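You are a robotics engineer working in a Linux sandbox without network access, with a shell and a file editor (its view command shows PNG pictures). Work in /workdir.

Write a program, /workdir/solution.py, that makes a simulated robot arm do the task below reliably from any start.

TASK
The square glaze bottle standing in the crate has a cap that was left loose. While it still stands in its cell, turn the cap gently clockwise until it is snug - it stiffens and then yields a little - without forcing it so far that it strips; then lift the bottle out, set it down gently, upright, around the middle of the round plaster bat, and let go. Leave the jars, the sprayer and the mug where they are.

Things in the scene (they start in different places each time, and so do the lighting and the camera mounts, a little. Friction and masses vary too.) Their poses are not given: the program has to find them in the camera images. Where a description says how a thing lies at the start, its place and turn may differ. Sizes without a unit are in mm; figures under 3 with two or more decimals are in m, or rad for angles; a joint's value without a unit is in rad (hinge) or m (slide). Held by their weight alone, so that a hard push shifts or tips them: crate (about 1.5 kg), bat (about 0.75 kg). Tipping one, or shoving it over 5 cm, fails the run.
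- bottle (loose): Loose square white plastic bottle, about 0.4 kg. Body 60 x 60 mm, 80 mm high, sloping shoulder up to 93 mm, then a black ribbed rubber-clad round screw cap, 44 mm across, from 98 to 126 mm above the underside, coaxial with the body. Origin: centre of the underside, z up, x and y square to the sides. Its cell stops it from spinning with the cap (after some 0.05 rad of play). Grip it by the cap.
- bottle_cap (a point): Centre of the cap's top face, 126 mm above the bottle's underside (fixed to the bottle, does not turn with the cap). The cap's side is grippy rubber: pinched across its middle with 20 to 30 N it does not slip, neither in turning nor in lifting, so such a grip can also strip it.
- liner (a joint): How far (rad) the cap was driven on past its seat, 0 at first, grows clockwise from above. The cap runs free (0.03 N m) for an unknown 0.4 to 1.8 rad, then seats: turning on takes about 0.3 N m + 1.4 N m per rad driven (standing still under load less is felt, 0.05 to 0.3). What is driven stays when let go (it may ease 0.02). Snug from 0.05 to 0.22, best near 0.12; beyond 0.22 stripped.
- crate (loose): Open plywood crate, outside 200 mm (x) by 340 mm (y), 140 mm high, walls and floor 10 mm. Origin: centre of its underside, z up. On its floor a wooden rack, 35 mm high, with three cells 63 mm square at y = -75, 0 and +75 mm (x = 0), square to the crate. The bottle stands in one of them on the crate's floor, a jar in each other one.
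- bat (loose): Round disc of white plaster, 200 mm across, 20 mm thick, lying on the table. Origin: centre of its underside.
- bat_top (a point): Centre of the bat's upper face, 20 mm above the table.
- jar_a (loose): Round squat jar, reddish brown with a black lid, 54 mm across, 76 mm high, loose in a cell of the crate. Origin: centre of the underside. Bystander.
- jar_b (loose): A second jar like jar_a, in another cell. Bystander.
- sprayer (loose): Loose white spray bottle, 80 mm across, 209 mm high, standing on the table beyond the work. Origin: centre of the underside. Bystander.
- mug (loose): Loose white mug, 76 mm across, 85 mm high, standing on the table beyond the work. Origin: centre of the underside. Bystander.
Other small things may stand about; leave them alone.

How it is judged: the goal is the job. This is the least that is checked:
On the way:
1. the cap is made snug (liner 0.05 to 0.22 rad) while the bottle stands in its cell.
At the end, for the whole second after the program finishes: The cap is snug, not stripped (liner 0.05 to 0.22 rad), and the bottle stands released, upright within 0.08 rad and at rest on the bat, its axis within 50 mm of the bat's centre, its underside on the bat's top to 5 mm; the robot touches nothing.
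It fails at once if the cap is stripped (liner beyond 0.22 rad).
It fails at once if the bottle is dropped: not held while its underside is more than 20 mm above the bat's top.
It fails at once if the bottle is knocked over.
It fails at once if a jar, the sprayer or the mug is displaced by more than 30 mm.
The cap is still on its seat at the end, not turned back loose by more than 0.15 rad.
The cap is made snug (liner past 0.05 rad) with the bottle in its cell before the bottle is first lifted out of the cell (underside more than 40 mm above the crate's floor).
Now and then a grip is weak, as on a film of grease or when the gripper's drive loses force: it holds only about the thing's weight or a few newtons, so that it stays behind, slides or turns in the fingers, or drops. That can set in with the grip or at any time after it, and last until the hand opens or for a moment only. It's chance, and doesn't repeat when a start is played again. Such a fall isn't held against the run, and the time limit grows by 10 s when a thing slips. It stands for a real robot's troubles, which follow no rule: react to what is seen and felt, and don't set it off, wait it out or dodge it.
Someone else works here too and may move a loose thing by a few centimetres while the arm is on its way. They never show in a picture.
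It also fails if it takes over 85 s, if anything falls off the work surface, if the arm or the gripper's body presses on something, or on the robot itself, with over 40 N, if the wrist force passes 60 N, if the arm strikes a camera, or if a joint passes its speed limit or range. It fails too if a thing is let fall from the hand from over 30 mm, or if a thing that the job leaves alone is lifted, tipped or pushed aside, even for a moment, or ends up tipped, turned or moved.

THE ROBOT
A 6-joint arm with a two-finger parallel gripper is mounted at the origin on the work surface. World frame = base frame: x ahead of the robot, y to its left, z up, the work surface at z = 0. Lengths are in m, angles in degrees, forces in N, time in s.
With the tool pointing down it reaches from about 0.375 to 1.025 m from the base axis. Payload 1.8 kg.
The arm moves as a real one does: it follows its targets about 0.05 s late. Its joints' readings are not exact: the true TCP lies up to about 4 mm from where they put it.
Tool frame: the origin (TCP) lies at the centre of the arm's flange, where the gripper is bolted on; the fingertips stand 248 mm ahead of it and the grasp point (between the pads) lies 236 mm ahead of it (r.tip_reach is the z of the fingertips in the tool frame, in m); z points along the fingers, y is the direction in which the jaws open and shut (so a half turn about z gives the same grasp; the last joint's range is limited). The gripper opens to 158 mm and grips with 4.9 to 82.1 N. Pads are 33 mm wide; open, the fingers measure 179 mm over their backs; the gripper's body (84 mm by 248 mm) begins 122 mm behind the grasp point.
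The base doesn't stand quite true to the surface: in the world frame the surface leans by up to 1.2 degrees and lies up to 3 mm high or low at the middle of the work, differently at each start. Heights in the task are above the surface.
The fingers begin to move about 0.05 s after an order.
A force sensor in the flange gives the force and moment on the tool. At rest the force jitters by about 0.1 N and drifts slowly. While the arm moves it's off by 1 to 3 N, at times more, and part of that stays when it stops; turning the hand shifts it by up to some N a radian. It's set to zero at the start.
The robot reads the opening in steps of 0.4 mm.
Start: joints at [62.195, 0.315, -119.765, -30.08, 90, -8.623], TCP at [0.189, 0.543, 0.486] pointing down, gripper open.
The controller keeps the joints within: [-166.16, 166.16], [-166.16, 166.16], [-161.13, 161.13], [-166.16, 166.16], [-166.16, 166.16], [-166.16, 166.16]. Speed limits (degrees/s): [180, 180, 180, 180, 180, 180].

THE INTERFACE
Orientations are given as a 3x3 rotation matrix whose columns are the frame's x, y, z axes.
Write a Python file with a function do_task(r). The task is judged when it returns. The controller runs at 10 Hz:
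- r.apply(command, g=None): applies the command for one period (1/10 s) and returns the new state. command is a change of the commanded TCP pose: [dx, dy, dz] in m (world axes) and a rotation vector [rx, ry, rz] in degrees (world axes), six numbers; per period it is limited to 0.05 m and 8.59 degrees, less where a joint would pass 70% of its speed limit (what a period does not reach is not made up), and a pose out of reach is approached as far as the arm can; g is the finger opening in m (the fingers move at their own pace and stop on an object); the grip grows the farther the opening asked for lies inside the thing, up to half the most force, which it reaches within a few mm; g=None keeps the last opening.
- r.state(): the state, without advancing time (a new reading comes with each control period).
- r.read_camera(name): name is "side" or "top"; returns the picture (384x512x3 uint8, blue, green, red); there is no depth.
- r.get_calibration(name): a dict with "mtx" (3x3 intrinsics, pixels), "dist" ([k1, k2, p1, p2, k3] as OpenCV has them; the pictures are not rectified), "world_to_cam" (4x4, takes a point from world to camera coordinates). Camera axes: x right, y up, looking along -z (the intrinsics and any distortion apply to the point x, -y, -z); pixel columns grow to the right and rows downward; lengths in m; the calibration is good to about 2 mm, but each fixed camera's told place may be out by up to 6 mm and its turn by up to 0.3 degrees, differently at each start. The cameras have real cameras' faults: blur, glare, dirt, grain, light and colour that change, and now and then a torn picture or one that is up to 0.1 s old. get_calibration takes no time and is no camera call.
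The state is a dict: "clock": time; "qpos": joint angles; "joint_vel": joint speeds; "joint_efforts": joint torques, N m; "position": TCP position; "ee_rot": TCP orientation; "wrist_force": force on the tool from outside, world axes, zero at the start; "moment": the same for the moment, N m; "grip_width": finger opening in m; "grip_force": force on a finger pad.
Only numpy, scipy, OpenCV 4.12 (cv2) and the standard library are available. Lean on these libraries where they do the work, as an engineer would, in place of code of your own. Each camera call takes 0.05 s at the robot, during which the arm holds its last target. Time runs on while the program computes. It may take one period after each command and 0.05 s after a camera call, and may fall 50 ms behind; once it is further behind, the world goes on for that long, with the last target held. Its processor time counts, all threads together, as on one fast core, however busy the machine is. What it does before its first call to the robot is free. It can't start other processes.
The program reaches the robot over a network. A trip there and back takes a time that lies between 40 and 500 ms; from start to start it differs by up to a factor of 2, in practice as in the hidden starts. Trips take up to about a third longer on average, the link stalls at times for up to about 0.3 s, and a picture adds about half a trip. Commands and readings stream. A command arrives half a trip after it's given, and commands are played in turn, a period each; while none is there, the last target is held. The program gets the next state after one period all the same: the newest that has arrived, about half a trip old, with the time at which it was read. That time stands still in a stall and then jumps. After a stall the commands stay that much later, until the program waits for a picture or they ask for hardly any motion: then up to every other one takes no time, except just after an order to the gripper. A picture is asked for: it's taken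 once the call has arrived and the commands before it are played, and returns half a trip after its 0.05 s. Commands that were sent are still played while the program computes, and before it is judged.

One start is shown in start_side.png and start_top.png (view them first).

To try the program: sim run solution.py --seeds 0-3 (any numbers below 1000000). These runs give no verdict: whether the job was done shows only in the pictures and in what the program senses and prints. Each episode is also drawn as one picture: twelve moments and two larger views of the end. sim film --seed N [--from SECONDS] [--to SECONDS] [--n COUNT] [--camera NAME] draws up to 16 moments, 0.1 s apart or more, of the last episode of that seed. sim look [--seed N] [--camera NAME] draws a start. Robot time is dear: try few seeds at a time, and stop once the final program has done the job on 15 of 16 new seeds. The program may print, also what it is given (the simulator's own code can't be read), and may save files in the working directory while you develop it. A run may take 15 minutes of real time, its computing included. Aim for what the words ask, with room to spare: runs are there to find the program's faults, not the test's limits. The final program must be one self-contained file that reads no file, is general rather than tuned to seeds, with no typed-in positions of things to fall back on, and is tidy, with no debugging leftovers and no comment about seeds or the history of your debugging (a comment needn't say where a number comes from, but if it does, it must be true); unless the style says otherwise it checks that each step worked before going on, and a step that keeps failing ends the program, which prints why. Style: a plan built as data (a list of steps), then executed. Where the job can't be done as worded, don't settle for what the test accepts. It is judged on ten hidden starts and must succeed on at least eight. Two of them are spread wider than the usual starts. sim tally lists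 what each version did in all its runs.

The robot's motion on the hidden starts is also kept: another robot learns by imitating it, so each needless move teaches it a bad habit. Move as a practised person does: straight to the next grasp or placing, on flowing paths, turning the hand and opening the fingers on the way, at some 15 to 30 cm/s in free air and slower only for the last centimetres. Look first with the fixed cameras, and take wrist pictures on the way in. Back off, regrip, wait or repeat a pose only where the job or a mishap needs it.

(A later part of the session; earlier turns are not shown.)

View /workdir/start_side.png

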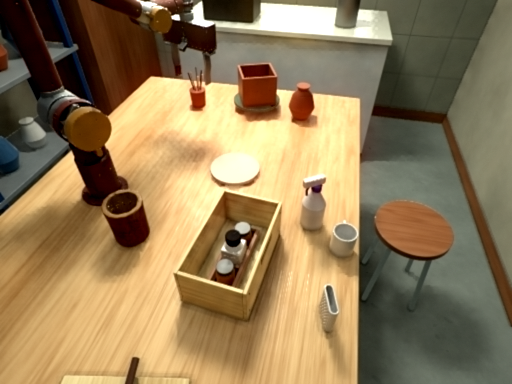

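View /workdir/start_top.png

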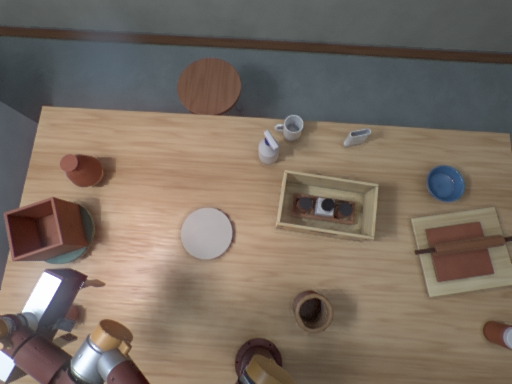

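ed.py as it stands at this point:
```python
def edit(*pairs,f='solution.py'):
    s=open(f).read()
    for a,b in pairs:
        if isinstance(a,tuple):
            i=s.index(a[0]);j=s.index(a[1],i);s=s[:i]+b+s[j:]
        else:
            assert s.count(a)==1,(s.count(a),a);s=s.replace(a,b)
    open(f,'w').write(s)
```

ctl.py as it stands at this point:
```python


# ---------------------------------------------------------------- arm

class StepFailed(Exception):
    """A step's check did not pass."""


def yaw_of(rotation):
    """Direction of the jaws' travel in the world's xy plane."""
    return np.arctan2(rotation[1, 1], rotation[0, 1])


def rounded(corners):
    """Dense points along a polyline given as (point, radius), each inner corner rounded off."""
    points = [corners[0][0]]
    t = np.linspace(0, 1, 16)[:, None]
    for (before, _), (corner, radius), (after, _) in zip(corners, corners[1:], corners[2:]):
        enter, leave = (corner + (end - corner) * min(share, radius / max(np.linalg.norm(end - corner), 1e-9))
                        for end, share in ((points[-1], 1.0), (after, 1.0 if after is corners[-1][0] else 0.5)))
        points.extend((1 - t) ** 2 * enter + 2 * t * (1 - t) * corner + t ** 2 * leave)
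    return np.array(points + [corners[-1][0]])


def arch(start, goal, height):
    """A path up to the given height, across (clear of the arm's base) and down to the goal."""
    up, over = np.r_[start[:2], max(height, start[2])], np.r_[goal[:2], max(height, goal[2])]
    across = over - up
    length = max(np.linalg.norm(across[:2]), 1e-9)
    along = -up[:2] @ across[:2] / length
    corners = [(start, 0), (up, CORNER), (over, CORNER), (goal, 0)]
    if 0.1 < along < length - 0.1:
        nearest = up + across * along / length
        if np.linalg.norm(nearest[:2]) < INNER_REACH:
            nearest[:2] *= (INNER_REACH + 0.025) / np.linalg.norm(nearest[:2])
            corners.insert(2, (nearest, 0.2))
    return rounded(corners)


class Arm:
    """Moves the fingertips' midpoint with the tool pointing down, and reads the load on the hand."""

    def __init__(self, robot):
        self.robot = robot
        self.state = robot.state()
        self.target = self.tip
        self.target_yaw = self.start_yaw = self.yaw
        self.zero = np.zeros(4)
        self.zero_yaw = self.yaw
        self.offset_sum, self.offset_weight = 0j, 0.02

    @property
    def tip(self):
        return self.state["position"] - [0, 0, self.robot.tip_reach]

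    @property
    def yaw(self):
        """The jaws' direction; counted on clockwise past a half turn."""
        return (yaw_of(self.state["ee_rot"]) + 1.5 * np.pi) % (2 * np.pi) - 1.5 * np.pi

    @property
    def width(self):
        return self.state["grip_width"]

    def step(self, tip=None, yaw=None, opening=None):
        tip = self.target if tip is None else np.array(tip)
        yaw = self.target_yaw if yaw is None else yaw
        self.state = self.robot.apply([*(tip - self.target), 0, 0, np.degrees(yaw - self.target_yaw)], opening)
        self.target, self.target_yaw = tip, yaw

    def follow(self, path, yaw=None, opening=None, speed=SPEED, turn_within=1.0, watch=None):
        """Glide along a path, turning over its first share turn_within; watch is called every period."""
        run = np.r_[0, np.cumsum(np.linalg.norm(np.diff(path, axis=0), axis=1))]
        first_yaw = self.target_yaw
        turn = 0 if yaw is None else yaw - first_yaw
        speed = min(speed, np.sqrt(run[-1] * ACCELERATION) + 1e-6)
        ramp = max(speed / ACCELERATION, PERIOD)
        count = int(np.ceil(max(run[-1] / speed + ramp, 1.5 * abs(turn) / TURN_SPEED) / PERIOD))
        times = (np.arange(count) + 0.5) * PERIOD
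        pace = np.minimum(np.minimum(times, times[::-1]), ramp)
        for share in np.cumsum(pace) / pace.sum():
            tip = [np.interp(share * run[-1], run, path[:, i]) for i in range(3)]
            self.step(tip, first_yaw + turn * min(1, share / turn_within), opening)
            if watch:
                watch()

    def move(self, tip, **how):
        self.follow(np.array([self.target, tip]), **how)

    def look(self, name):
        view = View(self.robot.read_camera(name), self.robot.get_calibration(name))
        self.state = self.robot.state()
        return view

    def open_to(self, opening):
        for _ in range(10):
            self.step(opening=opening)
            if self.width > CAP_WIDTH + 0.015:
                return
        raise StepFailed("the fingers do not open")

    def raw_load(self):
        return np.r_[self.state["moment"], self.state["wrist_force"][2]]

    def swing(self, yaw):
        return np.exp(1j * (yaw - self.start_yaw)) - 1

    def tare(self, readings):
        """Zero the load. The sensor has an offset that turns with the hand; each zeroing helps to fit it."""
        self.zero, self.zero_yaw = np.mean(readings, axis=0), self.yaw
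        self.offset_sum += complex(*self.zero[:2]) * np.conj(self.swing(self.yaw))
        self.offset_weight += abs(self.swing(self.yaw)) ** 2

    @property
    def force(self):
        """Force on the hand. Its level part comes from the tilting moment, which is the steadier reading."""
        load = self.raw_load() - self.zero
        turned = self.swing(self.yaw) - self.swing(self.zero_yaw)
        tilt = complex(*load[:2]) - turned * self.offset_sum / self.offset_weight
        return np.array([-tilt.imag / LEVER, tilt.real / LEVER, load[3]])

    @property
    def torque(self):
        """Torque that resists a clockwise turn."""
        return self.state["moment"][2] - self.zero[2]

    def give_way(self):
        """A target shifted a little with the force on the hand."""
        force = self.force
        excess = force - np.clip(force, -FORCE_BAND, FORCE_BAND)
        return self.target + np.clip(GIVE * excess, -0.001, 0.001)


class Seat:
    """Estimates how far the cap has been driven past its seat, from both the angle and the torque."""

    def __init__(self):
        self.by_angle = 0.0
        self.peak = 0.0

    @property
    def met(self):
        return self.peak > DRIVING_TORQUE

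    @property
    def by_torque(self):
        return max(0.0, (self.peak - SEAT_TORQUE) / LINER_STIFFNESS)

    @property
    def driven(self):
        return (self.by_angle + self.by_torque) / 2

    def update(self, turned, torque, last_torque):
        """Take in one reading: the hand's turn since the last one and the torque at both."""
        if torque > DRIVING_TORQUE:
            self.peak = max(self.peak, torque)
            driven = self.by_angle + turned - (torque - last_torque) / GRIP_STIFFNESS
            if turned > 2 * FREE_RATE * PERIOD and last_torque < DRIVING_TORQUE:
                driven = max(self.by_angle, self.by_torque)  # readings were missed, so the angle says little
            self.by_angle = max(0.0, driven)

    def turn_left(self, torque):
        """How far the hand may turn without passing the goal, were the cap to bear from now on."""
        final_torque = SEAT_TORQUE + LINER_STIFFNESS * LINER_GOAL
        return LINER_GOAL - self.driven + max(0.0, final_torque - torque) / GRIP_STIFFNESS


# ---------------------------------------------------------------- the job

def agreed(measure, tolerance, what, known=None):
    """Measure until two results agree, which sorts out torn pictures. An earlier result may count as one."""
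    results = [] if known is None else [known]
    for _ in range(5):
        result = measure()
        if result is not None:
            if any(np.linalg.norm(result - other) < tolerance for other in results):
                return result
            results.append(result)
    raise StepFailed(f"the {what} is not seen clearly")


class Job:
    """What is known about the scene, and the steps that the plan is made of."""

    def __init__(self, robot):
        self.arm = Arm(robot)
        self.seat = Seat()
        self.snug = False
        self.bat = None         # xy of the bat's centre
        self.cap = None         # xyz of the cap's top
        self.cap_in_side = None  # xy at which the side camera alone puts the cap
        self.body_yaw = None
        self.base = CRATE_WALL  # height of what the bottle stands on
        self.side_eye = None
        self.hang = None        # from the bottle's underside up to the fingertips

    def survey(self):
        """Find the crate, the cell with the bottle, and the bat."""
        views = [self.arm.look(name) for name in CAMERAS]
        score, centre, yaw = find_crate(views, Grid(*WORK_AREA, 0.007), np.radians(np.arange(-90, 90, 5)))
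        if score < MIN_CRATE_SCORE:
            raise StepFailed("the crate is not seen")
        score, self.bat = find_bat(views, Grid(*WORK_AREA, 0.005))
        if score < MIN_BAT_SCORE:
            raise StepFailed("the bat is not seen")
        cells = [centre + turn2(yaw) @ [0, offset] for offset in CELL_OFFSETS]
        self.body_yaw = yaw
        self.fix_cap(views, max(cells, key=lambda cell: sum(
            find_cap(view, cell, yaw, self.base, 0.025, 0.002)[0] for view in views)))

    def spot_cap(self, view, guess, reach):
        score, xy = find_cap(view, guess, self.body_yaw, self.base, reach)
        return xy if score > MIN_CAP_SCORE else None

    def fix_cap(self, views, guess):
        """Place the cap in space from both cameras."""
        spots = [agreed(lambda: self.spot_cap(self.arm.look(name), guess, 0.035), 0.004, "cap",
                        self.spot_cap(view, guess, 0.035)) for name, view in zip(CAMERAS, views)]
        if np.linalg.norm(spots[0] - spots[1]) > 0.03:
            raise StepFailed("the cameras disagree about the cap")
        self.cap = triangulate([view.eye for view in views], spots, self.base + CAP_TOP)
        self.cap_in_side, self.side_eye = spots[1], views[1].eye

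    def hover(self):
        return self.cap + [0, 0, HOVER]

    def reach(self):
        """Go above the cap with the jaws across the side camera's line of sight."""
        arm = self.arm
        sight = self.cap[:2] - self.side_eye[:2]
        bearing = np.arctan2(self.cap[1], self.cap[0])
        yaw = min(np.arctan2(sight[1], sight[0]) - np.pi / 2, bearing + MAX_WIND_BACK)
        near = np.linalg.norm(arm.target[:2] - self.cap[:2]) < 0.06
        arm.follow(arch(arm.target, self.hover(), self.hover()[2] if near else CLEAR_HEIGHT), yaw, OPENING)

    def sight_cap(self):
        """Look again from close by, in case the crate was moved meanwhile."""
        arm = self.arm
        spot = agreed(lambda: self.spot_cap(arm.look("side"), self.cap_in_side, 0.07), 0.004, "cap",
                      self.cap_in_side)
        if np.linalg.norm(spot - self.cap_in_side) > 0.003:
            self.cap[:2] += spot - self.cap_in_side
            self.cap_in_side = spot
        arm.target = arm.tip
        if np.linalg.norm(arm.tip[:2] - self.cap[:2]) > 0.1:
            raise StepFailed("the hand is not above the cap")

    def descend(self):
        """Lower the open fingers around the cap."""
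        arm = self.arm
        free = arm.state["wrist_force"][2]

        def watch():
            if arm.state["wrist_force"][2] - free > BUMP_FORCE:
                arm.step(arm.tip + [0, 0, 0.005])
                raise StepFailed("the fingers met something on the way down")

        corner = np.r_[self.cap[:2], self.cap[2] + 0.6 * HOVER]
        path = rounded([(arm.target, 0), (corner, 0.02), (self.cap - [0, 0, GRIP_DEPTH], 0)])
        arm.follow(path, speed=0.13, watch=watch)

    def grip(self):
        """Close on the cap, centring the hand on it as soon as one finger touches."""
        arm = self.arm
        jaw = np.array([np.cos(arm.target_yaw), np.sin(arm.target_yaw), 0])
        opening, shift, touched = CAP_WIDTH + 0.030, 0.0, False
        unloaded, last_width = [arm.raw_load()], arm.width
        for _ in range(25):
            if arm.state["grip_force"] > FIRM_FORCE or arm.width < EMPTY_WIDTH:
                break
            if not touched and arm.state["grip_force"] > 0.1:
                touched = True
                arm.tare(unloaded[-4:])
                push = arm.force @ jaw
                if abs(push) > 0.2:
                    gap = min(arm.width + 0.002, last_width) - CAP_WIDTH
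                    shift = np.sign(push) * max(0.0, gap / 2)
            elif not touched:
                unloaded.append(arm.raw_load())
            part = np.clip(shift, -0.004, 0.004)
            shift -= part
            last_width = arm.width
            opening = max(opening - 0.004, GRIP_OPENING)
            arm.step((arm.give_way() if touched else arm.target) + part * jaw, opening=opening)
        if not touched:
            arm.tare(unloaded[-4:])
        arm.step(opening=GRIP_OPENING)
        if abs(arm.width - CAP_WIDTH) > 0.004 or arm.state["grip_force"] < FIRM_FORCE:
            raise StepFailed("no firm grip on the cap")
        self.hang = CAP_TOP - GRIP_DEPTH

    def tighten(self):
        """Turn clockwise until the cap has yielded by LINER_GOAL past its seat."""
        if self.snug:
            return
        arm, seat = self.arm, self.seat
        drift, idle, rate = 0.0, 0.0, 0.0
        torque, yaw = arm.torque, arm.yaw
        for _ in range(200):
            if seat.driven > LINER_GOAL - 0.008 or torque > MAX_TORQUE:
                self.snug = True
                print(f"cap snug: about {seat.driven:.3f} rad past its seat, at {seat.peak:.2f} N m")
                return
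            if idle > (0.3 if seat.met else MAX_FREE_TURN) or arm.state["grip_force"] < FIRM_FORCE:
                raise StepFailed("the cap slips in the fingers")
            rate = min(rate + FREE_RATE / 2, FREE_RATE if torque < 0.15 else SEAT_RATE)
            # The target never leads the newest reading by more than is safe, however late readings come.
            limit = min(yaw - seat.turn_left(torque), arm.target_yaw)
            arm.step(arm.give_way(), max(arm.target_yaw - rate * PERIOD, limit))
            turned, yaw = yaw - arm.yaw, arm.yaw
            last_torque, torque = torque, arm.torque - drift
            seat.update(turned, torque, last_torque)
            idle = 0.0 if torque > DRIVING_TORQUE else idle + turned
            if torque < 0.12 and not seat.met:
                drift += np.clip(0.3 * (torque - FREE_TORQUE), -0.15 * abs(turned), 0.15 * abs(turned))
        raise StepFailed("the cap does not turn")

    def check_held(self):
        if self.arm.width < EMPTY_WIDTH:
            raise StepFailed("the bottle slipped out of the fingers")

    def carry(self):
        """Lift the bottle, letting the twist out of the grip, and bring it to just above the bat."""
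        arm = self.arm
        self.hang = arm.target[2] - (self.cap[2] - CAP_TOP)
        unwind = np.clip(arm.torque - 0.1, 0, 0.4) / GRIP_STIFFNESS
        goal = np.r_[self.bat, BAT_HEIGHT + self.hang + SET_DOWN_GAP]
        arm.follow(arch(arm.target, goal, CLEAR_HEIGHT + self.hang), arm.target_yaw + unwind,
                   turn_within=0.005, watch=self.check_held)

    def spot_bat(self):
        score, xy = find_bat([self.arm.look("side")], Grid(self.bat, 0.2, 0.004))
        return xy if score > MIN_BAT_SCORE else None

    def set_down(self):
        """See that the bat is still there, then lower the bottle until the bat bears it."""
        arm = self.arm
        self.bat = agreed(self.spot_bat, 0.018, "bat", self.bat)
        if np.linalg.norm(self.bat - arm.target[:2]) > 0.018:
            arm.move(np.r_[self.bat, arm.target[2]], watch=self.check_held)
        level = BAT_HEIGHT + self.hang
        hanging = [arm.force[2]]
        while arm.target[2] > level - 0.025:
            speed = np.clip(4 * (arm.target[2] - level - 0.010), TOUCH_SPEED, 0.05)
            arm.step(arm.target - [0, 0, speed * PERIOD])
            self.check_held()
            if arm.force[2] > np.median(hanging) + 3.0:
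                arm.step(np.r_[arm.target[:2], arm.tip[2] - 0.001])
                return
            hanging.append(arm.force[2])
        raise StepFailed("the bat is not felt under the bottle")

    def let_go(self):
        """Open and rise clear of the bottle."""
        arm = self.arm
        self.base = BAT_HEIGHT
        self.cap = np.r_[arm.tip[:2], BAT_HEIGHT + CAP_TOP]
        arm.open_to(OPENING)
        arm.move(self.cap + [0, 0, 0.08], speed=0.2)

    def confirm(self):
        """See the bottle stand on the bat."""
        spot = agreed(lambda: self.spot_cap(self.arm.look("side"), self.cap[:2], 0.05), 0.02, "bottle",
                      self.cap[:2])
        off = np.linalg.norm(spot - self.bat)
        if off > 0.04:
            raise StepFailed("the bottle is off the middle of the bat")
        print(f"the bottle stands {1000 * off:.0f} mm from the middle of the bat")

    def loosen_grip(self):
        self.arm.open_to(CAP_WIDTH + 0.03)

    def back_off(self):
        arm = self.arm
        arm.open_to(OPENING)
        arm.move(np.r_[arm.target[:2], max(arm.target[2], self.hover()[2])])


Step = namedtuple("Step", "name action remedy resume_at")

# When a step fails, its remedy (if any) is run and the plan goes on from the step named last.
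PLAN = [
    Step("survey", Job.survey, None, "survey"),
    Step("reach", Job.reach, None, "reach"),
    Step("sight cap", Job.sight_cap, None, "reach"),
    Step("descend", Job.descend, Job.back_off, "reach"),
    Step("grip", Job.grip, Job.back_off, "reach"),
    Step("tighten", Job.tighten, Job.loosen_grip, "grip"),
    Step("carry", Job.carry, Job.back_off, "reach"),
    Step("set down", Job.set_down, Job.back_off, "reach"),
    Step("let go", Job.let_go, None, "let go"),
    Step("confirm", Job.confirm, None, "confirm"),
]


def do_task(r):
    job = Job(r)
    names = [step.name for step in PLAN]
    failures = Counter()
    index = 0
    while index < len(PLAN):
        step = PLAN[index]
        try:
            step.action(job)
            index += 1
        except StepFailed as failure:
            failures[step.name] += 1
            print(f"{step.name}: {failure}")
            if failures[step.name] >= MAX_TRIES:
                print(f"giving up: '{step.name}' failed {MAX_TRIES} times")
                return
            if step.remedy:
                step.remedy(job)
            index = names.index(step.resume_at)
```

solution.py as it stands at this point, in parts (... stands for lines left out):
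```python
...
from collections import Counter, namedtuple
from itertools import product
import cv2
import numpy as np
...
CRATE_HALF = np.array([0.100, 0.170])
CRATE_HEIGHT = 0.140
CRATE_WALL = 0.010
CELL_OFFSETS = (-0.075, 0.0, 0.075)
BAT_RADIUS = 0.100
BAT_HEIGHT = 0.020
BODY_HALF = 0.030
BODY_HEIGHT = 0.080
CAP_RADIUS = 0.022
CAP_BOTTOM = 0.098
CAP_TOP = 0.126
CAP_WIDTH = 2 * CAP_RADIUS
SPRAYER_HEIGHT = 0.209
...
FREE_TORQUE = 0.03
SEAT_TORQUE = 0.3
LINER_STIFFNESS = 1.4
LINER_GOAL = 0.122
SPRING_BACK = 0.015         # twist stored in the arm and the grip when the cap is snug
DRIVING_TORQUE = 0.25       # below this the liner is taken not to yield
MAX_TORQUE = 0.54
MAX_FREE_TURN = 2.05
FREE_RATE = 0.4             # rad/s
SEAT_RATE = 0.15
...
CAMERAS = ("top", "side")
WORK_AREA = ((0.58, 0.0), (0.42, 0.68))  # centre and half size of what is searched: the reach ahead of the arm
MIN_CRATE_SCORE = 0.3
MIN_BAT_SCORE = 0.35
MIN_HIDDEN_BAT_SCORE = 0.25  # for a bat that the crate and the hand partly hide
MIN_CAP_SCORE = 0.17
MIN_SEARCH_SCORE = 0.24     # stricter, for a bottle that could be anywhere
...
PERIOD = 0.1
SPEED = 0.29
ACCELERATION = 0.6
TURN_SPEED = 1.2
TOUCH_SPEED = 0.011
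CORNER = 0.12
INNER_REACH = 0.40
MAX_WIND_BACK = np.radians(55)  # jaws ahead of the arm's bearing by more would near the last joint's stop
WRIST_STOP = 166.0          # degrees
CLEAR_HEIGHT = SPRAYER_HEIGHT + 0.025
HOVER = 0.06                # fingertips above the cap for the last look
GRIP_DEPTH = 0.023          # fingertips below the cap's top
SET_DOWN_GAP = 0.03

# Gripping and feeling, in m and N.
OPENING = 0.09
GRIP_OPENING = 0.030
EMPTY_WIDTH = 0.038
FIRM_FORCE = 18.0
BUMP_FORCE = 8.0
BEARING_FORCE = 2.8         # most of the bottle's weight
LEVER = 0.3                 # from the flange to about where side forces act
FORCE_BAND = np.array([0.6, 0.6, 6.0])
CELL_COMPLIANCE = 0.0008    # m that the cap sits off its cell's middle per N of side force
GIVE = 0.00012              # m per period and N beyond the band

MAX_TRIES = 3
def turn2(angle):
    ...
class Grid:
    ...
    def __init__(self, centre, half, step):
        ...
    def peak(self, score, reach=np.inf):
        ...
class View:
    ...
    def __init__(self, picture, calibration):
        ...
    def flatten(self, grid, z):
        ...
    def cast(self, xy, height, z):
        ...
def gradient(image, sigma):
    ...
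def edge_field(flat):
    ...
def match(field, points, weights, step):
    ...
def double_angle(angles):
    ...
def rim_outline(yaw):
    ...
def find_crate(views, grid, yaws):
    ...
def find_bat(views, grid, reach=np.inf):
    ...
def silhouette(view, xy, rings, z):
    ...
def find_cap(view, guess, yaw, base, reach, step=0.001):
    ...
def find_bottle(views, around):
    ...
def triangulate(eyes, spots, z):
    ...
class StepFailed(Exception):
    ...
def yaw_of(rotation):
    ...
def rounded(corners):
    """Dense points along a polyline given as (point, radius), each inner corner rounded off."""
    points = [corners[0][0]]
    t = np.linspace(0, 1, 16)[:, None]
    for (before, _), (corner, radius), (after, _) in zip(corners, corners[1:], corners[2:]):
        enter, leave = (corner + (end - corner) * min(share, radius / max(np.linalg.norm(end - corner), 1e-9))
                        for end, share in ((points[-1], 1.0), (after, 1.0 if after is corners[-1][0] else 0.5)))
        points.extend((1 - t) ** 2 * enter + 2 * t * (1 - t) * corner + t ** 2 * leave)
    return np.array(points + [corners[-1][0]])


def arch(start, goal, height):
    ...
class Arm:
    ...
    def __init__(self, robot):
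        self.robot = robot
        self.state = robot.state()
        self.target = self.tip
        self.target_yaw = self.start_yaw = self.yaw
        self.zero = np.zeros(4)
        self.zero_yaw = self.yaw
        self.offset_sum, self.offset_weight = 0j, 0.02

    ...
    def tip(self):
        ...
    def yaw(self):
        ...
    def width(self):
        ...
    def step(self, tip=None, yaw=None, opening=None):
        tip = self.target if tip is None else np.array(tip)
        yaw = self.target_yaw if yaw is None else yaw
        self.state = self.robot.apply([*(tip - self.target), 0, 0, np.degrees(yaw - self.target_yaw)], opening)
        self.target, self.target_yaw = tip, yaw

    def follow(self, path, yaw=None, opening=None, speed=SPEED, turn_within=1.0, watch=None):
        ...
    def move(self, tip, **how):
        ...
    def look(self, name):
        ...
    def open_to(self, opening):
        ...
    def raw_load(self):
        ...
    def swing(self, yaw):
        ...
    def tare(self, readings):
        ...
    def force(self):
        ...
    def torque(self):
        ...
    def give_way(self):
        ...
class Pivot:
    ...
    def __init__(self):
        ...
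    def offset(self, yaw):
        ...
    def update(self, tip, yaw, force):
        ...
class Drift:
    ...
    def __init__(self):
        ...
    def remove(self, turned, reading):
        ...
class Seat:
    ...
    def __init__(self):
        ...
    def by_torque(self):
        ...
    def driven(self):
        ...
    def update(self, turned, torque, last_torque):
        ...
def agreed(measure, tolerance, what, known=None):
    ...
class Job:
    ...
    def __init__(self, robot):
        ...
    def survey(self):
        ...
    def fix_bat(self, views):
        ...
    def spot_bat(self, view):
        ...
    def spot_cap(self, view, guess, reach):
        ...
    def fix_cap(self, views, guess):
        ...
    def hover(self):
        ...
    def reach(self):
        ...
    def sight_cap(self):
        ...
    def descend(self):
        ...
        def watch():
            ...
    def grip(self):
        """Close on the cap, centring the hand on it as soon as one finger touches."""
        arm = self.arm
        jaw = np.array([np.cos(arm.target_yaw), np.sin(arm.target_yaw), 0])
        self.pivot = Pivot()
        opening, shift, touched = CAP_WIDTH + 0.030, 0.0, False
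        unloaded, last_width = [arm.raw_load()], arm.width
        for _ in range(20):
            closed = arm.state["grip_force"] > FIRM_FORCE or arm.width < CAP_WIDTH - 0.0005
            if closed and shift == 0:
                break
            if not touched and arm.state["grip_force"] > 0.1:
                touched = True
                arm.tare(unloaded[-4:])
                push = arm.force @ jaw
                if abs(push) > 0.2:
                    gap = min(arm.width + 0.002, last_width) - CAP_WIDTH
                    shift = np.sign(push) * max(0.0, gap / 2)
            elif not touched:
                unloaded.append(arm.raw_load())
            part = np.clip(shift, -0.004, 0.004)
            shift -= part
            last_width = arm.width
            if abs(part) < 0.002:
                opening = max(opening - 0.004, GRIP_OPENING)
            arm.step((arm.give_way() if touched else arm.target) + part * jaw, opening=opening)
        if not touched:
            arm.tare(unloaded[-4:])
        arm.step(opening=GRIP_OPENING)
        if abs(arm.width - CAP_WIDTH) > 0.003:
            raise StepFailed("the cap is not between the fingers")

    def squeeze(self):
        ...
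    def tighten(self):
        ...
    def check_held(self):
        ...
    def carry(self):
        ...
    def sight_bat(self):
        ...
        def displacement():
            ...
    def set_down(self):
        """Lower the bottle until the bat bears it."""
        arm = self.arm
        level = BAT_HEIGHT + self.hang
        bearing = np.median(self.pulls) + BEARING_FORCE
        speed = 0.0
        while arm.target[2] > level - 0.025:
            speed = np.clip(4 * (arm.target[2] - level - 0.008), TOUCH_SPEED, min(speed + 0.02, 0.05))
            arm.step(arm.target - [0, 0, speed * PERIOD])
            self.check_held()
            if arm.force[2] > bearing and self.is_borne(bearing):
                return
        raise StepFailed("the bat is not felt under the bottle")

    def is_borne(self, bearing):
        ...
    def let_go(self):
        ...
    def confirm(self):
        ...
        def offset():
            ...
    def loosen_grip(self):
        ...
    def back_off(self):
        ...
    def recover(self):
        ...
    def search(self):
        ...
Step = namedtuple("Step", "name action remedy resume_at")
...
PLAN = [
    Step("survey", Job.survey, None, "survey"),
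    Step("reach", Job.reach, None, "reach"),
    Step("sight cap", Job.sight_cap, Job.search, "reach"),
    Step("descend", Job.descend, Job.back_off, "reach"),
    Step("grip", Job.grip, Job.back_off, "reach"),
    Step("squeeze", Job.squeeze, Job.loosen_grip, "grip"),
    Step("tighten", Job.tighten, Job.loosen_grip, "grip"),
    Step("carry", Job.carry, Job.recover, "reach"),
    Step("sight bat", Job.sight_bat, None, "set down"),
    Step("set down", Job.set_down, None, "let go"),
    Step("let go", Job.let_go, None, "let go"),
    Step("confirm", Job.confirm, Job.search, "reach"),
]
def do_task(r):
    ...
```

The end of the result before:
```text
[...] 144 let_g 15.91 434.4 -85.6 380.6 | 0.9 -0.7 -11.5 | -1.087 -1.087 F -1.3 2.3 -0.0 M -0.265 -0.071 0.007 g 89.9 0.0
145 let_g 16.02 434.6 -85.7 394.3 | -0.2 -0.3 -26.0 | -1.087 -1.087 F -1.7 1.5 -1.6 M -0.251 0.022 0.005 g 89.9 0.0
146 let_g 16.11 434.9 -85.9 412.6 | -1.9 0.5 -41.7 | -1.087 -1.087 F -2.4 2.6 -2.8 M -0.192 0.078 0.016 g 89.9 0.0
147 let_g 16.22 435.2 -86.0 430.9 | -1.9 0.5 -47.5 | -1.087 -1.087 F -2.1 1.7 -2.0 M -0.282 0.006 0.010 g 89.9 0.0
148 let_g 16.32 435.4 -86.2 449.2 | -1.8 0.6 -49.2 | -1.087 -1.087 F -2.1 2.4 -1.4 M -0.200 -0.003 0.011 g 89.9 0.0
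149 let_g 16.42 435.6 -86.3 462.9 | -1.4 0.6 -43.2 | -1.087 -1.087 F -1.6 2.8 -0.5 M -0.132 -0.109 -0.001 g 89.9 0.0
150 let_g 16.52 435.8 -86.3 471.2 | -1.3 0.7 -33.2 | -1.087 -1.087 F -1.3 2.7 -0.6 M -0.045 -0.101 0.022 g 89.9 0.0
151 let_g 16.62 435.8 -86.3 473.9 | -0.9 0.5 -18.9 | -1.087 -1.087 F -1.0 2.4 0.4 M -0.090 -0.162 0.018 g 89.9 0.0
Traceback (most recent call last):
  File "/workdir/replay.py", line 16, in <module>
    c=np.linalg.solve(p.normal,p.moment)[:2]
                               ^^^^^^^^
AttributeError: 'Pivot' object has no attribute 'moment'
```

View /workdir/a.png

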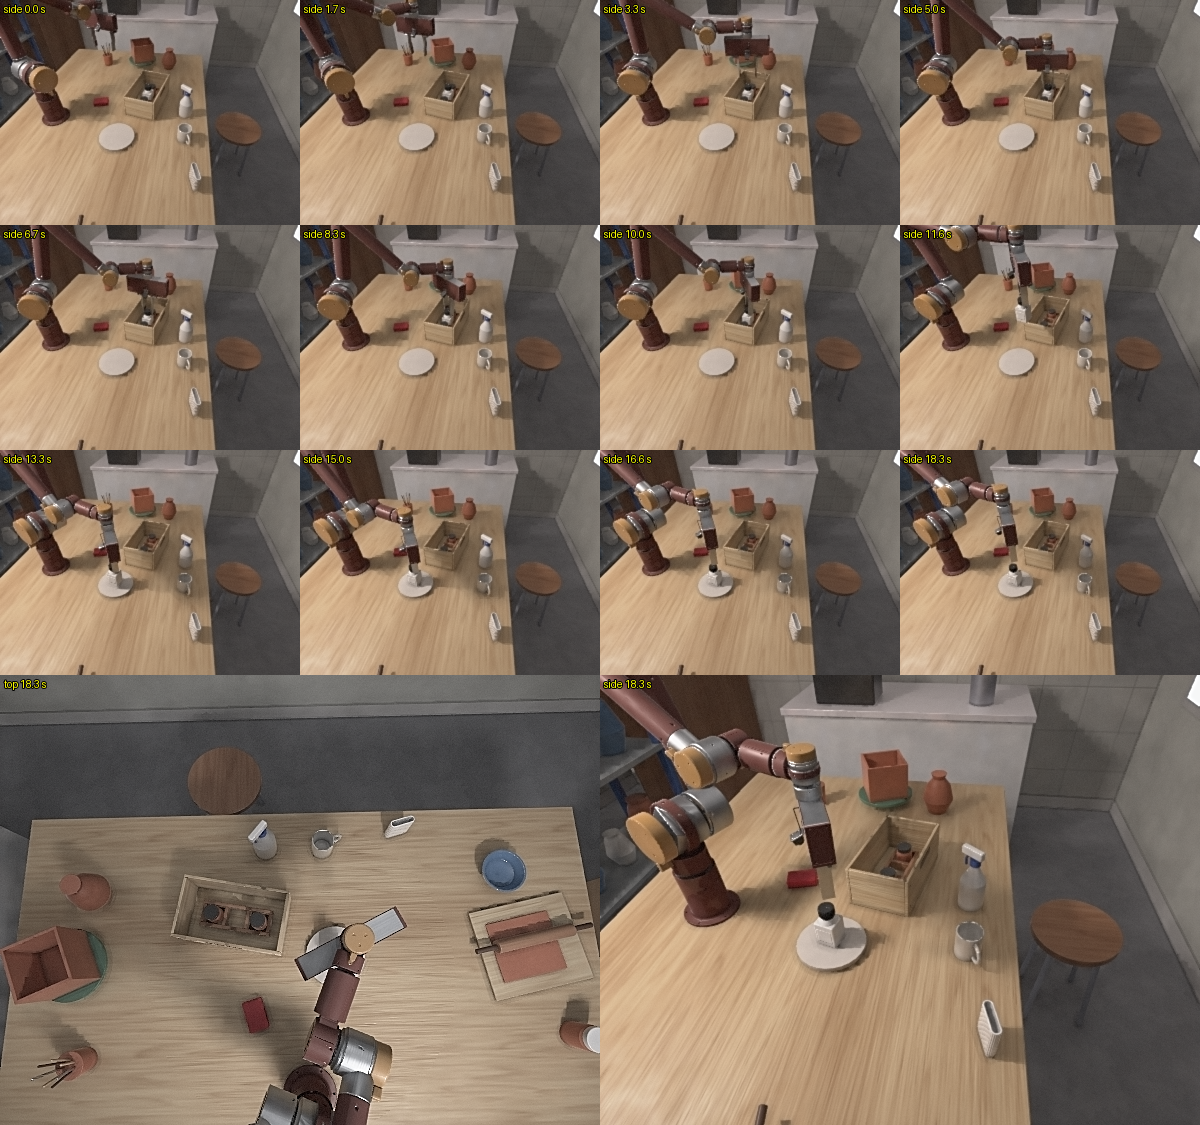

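```bash
cd /workdir; python3 - <<'E'
from ed import edit
edit(
("        self.target = self.tip\n        self.target_yaw = self.start","        self.fresh = True  # False while the link stalls and the reading stands still\n        self.target = self.tip\n        self.target_yaw = self.start"),
("""        self.state = self.robot.apply([*(tip""","""        clock = self.state["clock"]
        self.state = self.robot.apply([*(tip"""),
("        self.target, self.target_yaw = tip, yaw\n","        self.target, self.target_yaw = tip, yaw\n        self.fresh = self.state[\"clock\"] > clock + PERIOD / 4\n"),
("            if abs(part) < 0.002:","            if abs(part) < 0.002 and arm.fresh:"),
("        for _ in range(20):\n            closed","        for _ in range(25):\n            closed"),
("            arm.step(arm.target - [0, 0, speed * PERIOD])\n","            arm.step(arm.target - [0, 0, speed * PERIOD if arm.fresh else 0])\n"),
("BUMP_FORCE = 8.0","BUMP_FORCE = 10.0"),
(("    for (before, _), (corner","        points.extend"),'''
    def towards(corner, end, radius, share):
        return corner + (end - corner) * min(share, radius / max(np.linalg.norm(end - corner), 1e-9))

    for i, (corner, radius) in enumerate(corners[1:-1], 1):
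        enter = towards(corner, points[-1], radius, 1.0)
        leave = towards(corner, corners[i + 1][0], radius, 1.0 if i == len(corners) - 2 else 0.5)
'''),
)
E
sim run solution.py --seeds 300-307 | grep -v drawn
```

```text
seed 300: ran (16.42 s, 0.14 s of it while the program computed)
  peaks (forces smoothed over 0.04 s; joint_speed as a share of its limit): {'wrist_N': 10.52, 'joint_speed': 0.31}; upsets: ['bat was moved 15 mm at 10.9 s']
  printed:
    cap snug: about 0.121 rad past its seat, at 0.45 N m
    the bottle stands 7 mm from the middle of the bat
seed 301: ran (17.5 s, 0.17 s of it while the program computed)
  peaks (forces smoothed over 0.04 s; joint_speed as a share of its limit): {'wrist_N': 11.04, 'joint_speed': 0.31}; upsets: ['bat was moved 23 mm at 11.6 s']
  printed:
    cap snug: about 0.130 rad past its seat, at 0.47 N m
    the bottle stands 3 mm from the middle of the bat
seed 302: ran (16.77 s, 0.15 s of it while the program computed)
  peaks (forces smoothed over 0.04 s; joint_speed as a share of its limit): {'wrist_N': 7.47, 'joint_speed': 0.29}; upsets: ['bat was moved 35 mm at 11.1 s']
  printed:
    cap snug: about 0.119 rad past its seat, at 0.46 N m
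    the bottle stands 4 mm from the middle of the bat
seed 303: ran (17.6 s, 0.12 s of it while the program computed)
  peaks (forces smoothed over 0.04 s; joint_speed as a share of its limit): {'wrist_N': 10.16, 'joint_speed': 0.26}
  printed:
    cap snug: about 0.115 rad past its seat, at 0.46 N m
    the bottle stands 3 mm from the middle of the bat
seed 304: ran (18.52 s, 0.13 s of it while the program computed)
  peaks (forces smoothed over 0.04 s; joint_speed as a share of its limit): {'wrist_N': 9.63, 'joint_speed': 0.31}
  printed:
    cap snug: about 0.118 rad past its seat, at 0.46 N m
    the bottle stands 6 mm from the middle of the bat
seed 305: ran (16.71 s, 0.11 s of it while the program computed)
  peaks (forces smoothed over 0.04 s; joint_speed as a share of its limit): {'wrist_N': 10.61, 'joint_speed': 0.29}; upsets: ['bat was moved 32 mm at 1.7 s']
  printed:
    cap snug: about 0.120 rad past its seat, at 0.45 N m
    the bottle stands 6 mm from the middle of the bat
seed 306: ran (18.09 s, 0.11 s of it while the program computed)
  peaks (forces smoothed over 0.04 s; joint_speed as a share of its limit): {'wrist_N': 11.12, 'joint_speed': 0.32}; upsets: ['bat was moved 31 mm at 2.3 s']
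  printed:
    cap snug: about 0.116 rad past its seat, at 0.43 N m
    the bottle stands 3 mm from the middle of the bat
seed 307: ran (17.57 s, 0.11 s of it while the program computed)
  peaks (forces smoothed over 0.04 s; joint_speed as a share of its limit): {'wrist_N': 10.66, 'joint_speed': 0.27}
  printed:
    cap snug: about 0.114 rad past its seat, at 0.45 N m
    the bottle stands 2 mm from the middle of the bat
8 run
```

```bash
cd /workdir; sim run solution.py --seeds 308-315 | grep -v drawn; python3 - <<'E'
import cv2,glob,numpy as np
t=[]
for s in range(300,316):
    im=cv2.imread(sorted(glob.glob(f'pics/film_*_{s}.png'))[-1]);c=im[675:1125,600:][60:380,130:430].copy()
    cv2.putText(c,str(s),(5,20),0,.7,(0,255,255),2);t.append(c)
cv2.imwrite('a.png',np.vstack([np.hstack(t[i:i+4]) for i in range(0,16,4)]))
E
```

View /workdir/a.png

```text
seed 308: ran (19.03 s, 0.1 s of it while the program computed)
  peaks (forces smoothed over 0.04 s; joint_speed as a share of its limit): {'wrist_N': 10.15, 'joint_speed': 0.31}; upsets: ['bat was moved 21 mm at 13.2 s']
  printed:
    cap snug: about 0.121 rad past its seat, at 0.46 N m
    the bottle stands 12 mm from the middle of the bat
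seed 309: ran (16.02 s, 0.12 s of it while the program computed)
  peaks (forces smoothed over 0.04 s; joint_speed as a share of its limit): {'wrist_N': 9.86, 'joint_speed': 0.26}
  printed:
    cap snug: about 0.118 rad past its seat, at 0.46 N m
    the bottle stands 3 mm from the middle of the bat
seed 310: ran (16.47 s, 0.12 s of it while the program computed)
  peaks (forces smoothed over 0.04 s; joint_speed as a share of its limit): {'wrist_N': 9.66, 'joint_speed': 0.29}
  printed:
    cap snug: about 0.117 rad past its seat, at 0.45 N m
    the bottle stands 2 mm from the middle of the bat
seed 311: ran (15.32 s, 0.12 s of it while the program computed)
  peaks (forces smoothed over 0.04 s; joint_speed as a share of its limit): {'wrist_N': 11.39, 'joint_speed': 0.26}
  printed:
    cap snug: about 0.127 rad past its seat, at 0.49 N m
    the bottle stands 6 mm from the middle of the bat
seed 312: ran (20.31 s, 0.14 s of it while the program computed)
  peaks (forces smoothed over 0.04 s; joint_speed as a share of its limit): {'wrist_N': 12.59, 'joint_speed': 0.34}; upsets: ['bat was moved 31 mm at 14.4 s']
  printed:
    cap snug: about 0.117 rad past its seat, at 0.46 N m
    the bottle stands 4 mm from the middle of the bat
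seed 313: ran (16.49 s, 0.12 s of it while the program computed)
  peaks (forces smoothed over 0.04 s; joint_speed as a share of its limit): {'wrist_N': 9.29, 'joint_speed': 0.26}; upsets: ['bat was moved 16 mm at 10.7 s']
  printed:
    cap snug: about 0.117 rad past its seat, at 0.47 N m
    the bottle stands 5 mm from the middle of the bat
seed 314: ran (20.02 s, 0.1 s of it while the program computed)
  peaks (forces smoothed over 0.04 s; joint_speed as a share of its limit): {'wrist_N': 12.73, 'joint_speed': 0.29}; upsets: ['bat was moved 18 mm at 14.3 s']
  printed:
    cap snug: about 0.121 rad past its seat, at 0.46 N m
    the bottle stands 8 mm from the middle of the bat
seed 315: ran (16.92 s, 0.13 s of it while the program computed)
  peaks (forces smoothed over 0.04 s; joint_speed as a share of its limit): {'wrist_N': 10.07, 'joint_speed': 0.35}
  printed:
    cap snug: about 0.116 rad past its seat, at 0.47 N m
    the bottle stands 2 mm from the middle of the bat
8 run
```

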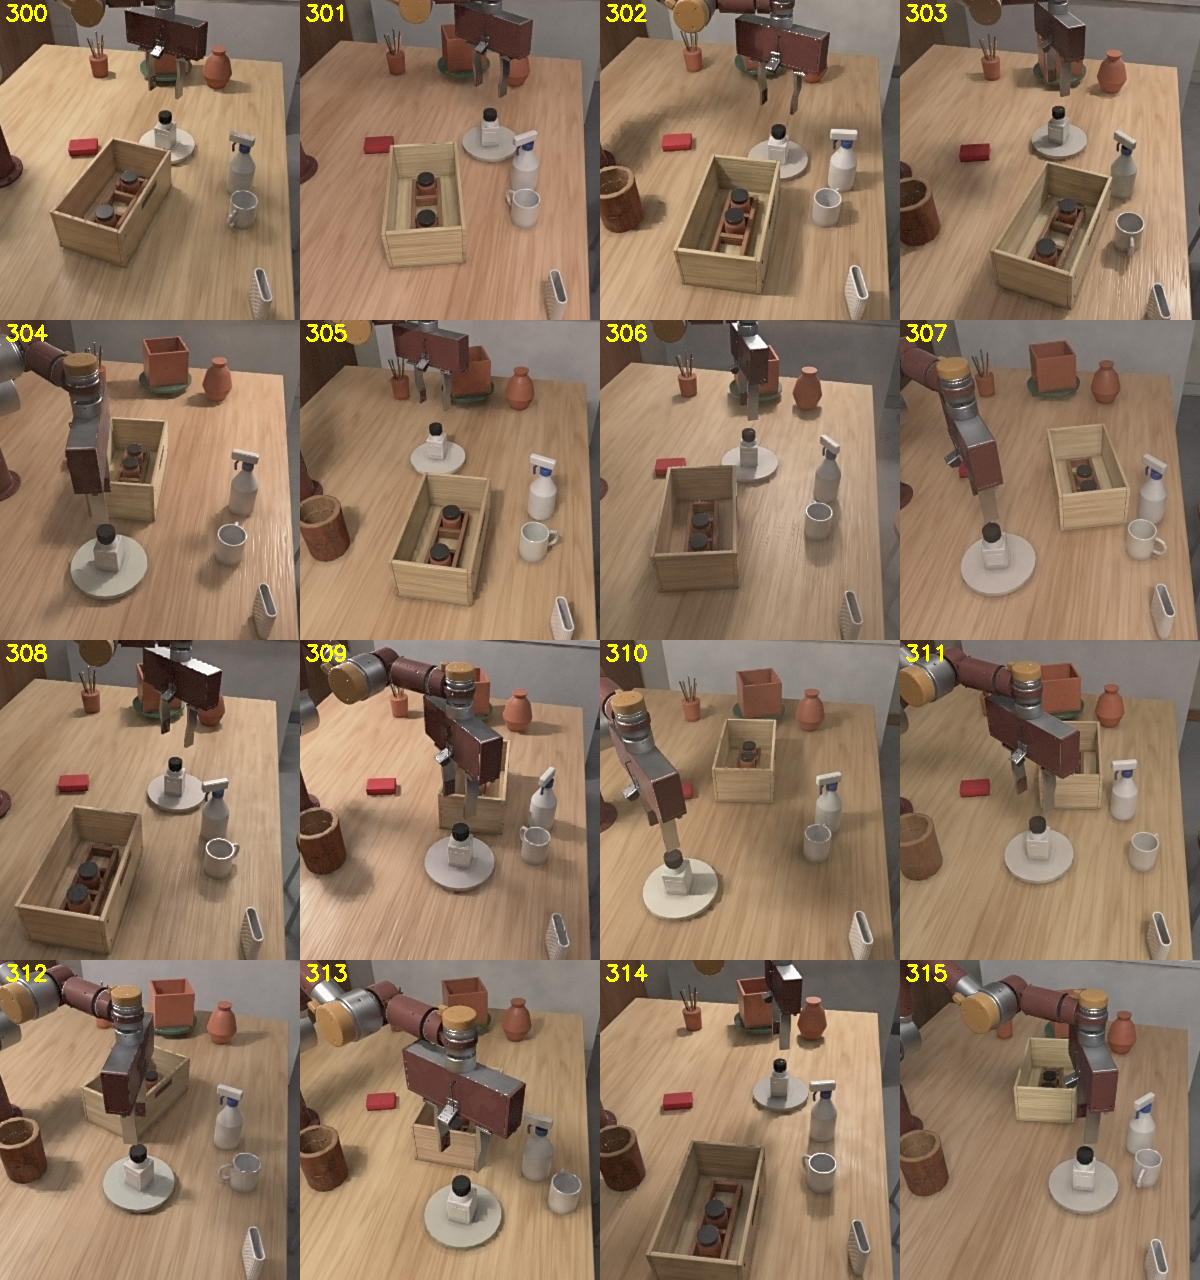

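```bash
cd /workdir; sim tally | tail -30; rm -rf data logs old old2 __pycache__ inj_*.py inject.py dev.* harness.py exp1.py grab.py vis.py ctl.py consts.txt t1.py t2.py sc.py show.py dump.py bias.py replay.py ed.py mont.py v1.py a.png b.png m_*.png; ls; grep -n -i -E "seed|open\(|pickle|debug" solution.py; wc -l solution.py
```

```text
versions 1-7: 48 runs
version 8, inj_seat.py: 1 runs, on seeds 25; peak wrist force 10 N, highest fall 0 mm, largest shift of a thing to be left alone 0 mm
version 9, inj_lift.py: 1 runs, on seeds 26; peak wrist force 10 N, highest fall 0 mm, largest shift of a thing to be left alone 0 mm
version 10, inj_drop.py: 1 runs, on seeds 27; peak wrist force 8 N, highest fall 19 mm, largest shift of a thing to be left alone 3 mm
version 11, dev.py: 4 runs, on seeds 20-23; peak wrist force 13 N, highest fall 0 mm, largest shift of a thing to be left alone 1 mm
version 12, inj_seat.py: 1 runs, on seeds 25; peak wrist force 10 N, highest fall 0 mm, largest shift of a thing to be left alone 3 mm
version 13, solution.py: 8 runs, on seeds 100-107; peak wrist force 15 N, highest fall 0 mm, largest shift of a thing to be left alone 6 mm
version 14, dev.py: 2 runs, on seeds 103,107; peak wrist force 14 N, highest fall 0 mm, largest shift of a thing to be left alone 5 mm
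version 15, dev.py: 3 runs, on seeds 12,103,107; peak wrist force 13 N, highest fall 0 mm, largest shift of a thing to be left alone 3 mm
version 16, inj_turn.py: 1 runs, on seeds 28; peak wrist force 9 N, highest fall 0 mm, largest shift of a thing to be left alone 4 mm
version 17, solution.py: 8 runs, on seeds 200-207; peak wrist force 27 N, highest fall 0 mm, largest shift of a thing to be left alone 4 mm
version 18, dev.py: 1 runs, on seeds 203; peak wrist force 26 N, highest fall 0 mm, largest shift of a thing to be left alone 0 mm
version 19, solution.py as it stands: 16 runs, on seeds 300-315; peak wrist force 13 N, highest fall 0 mm, largest shift of a thing to be left alone 5 mm
pics
solution.py
start_side.png
start_top.png
781 solution.py
```

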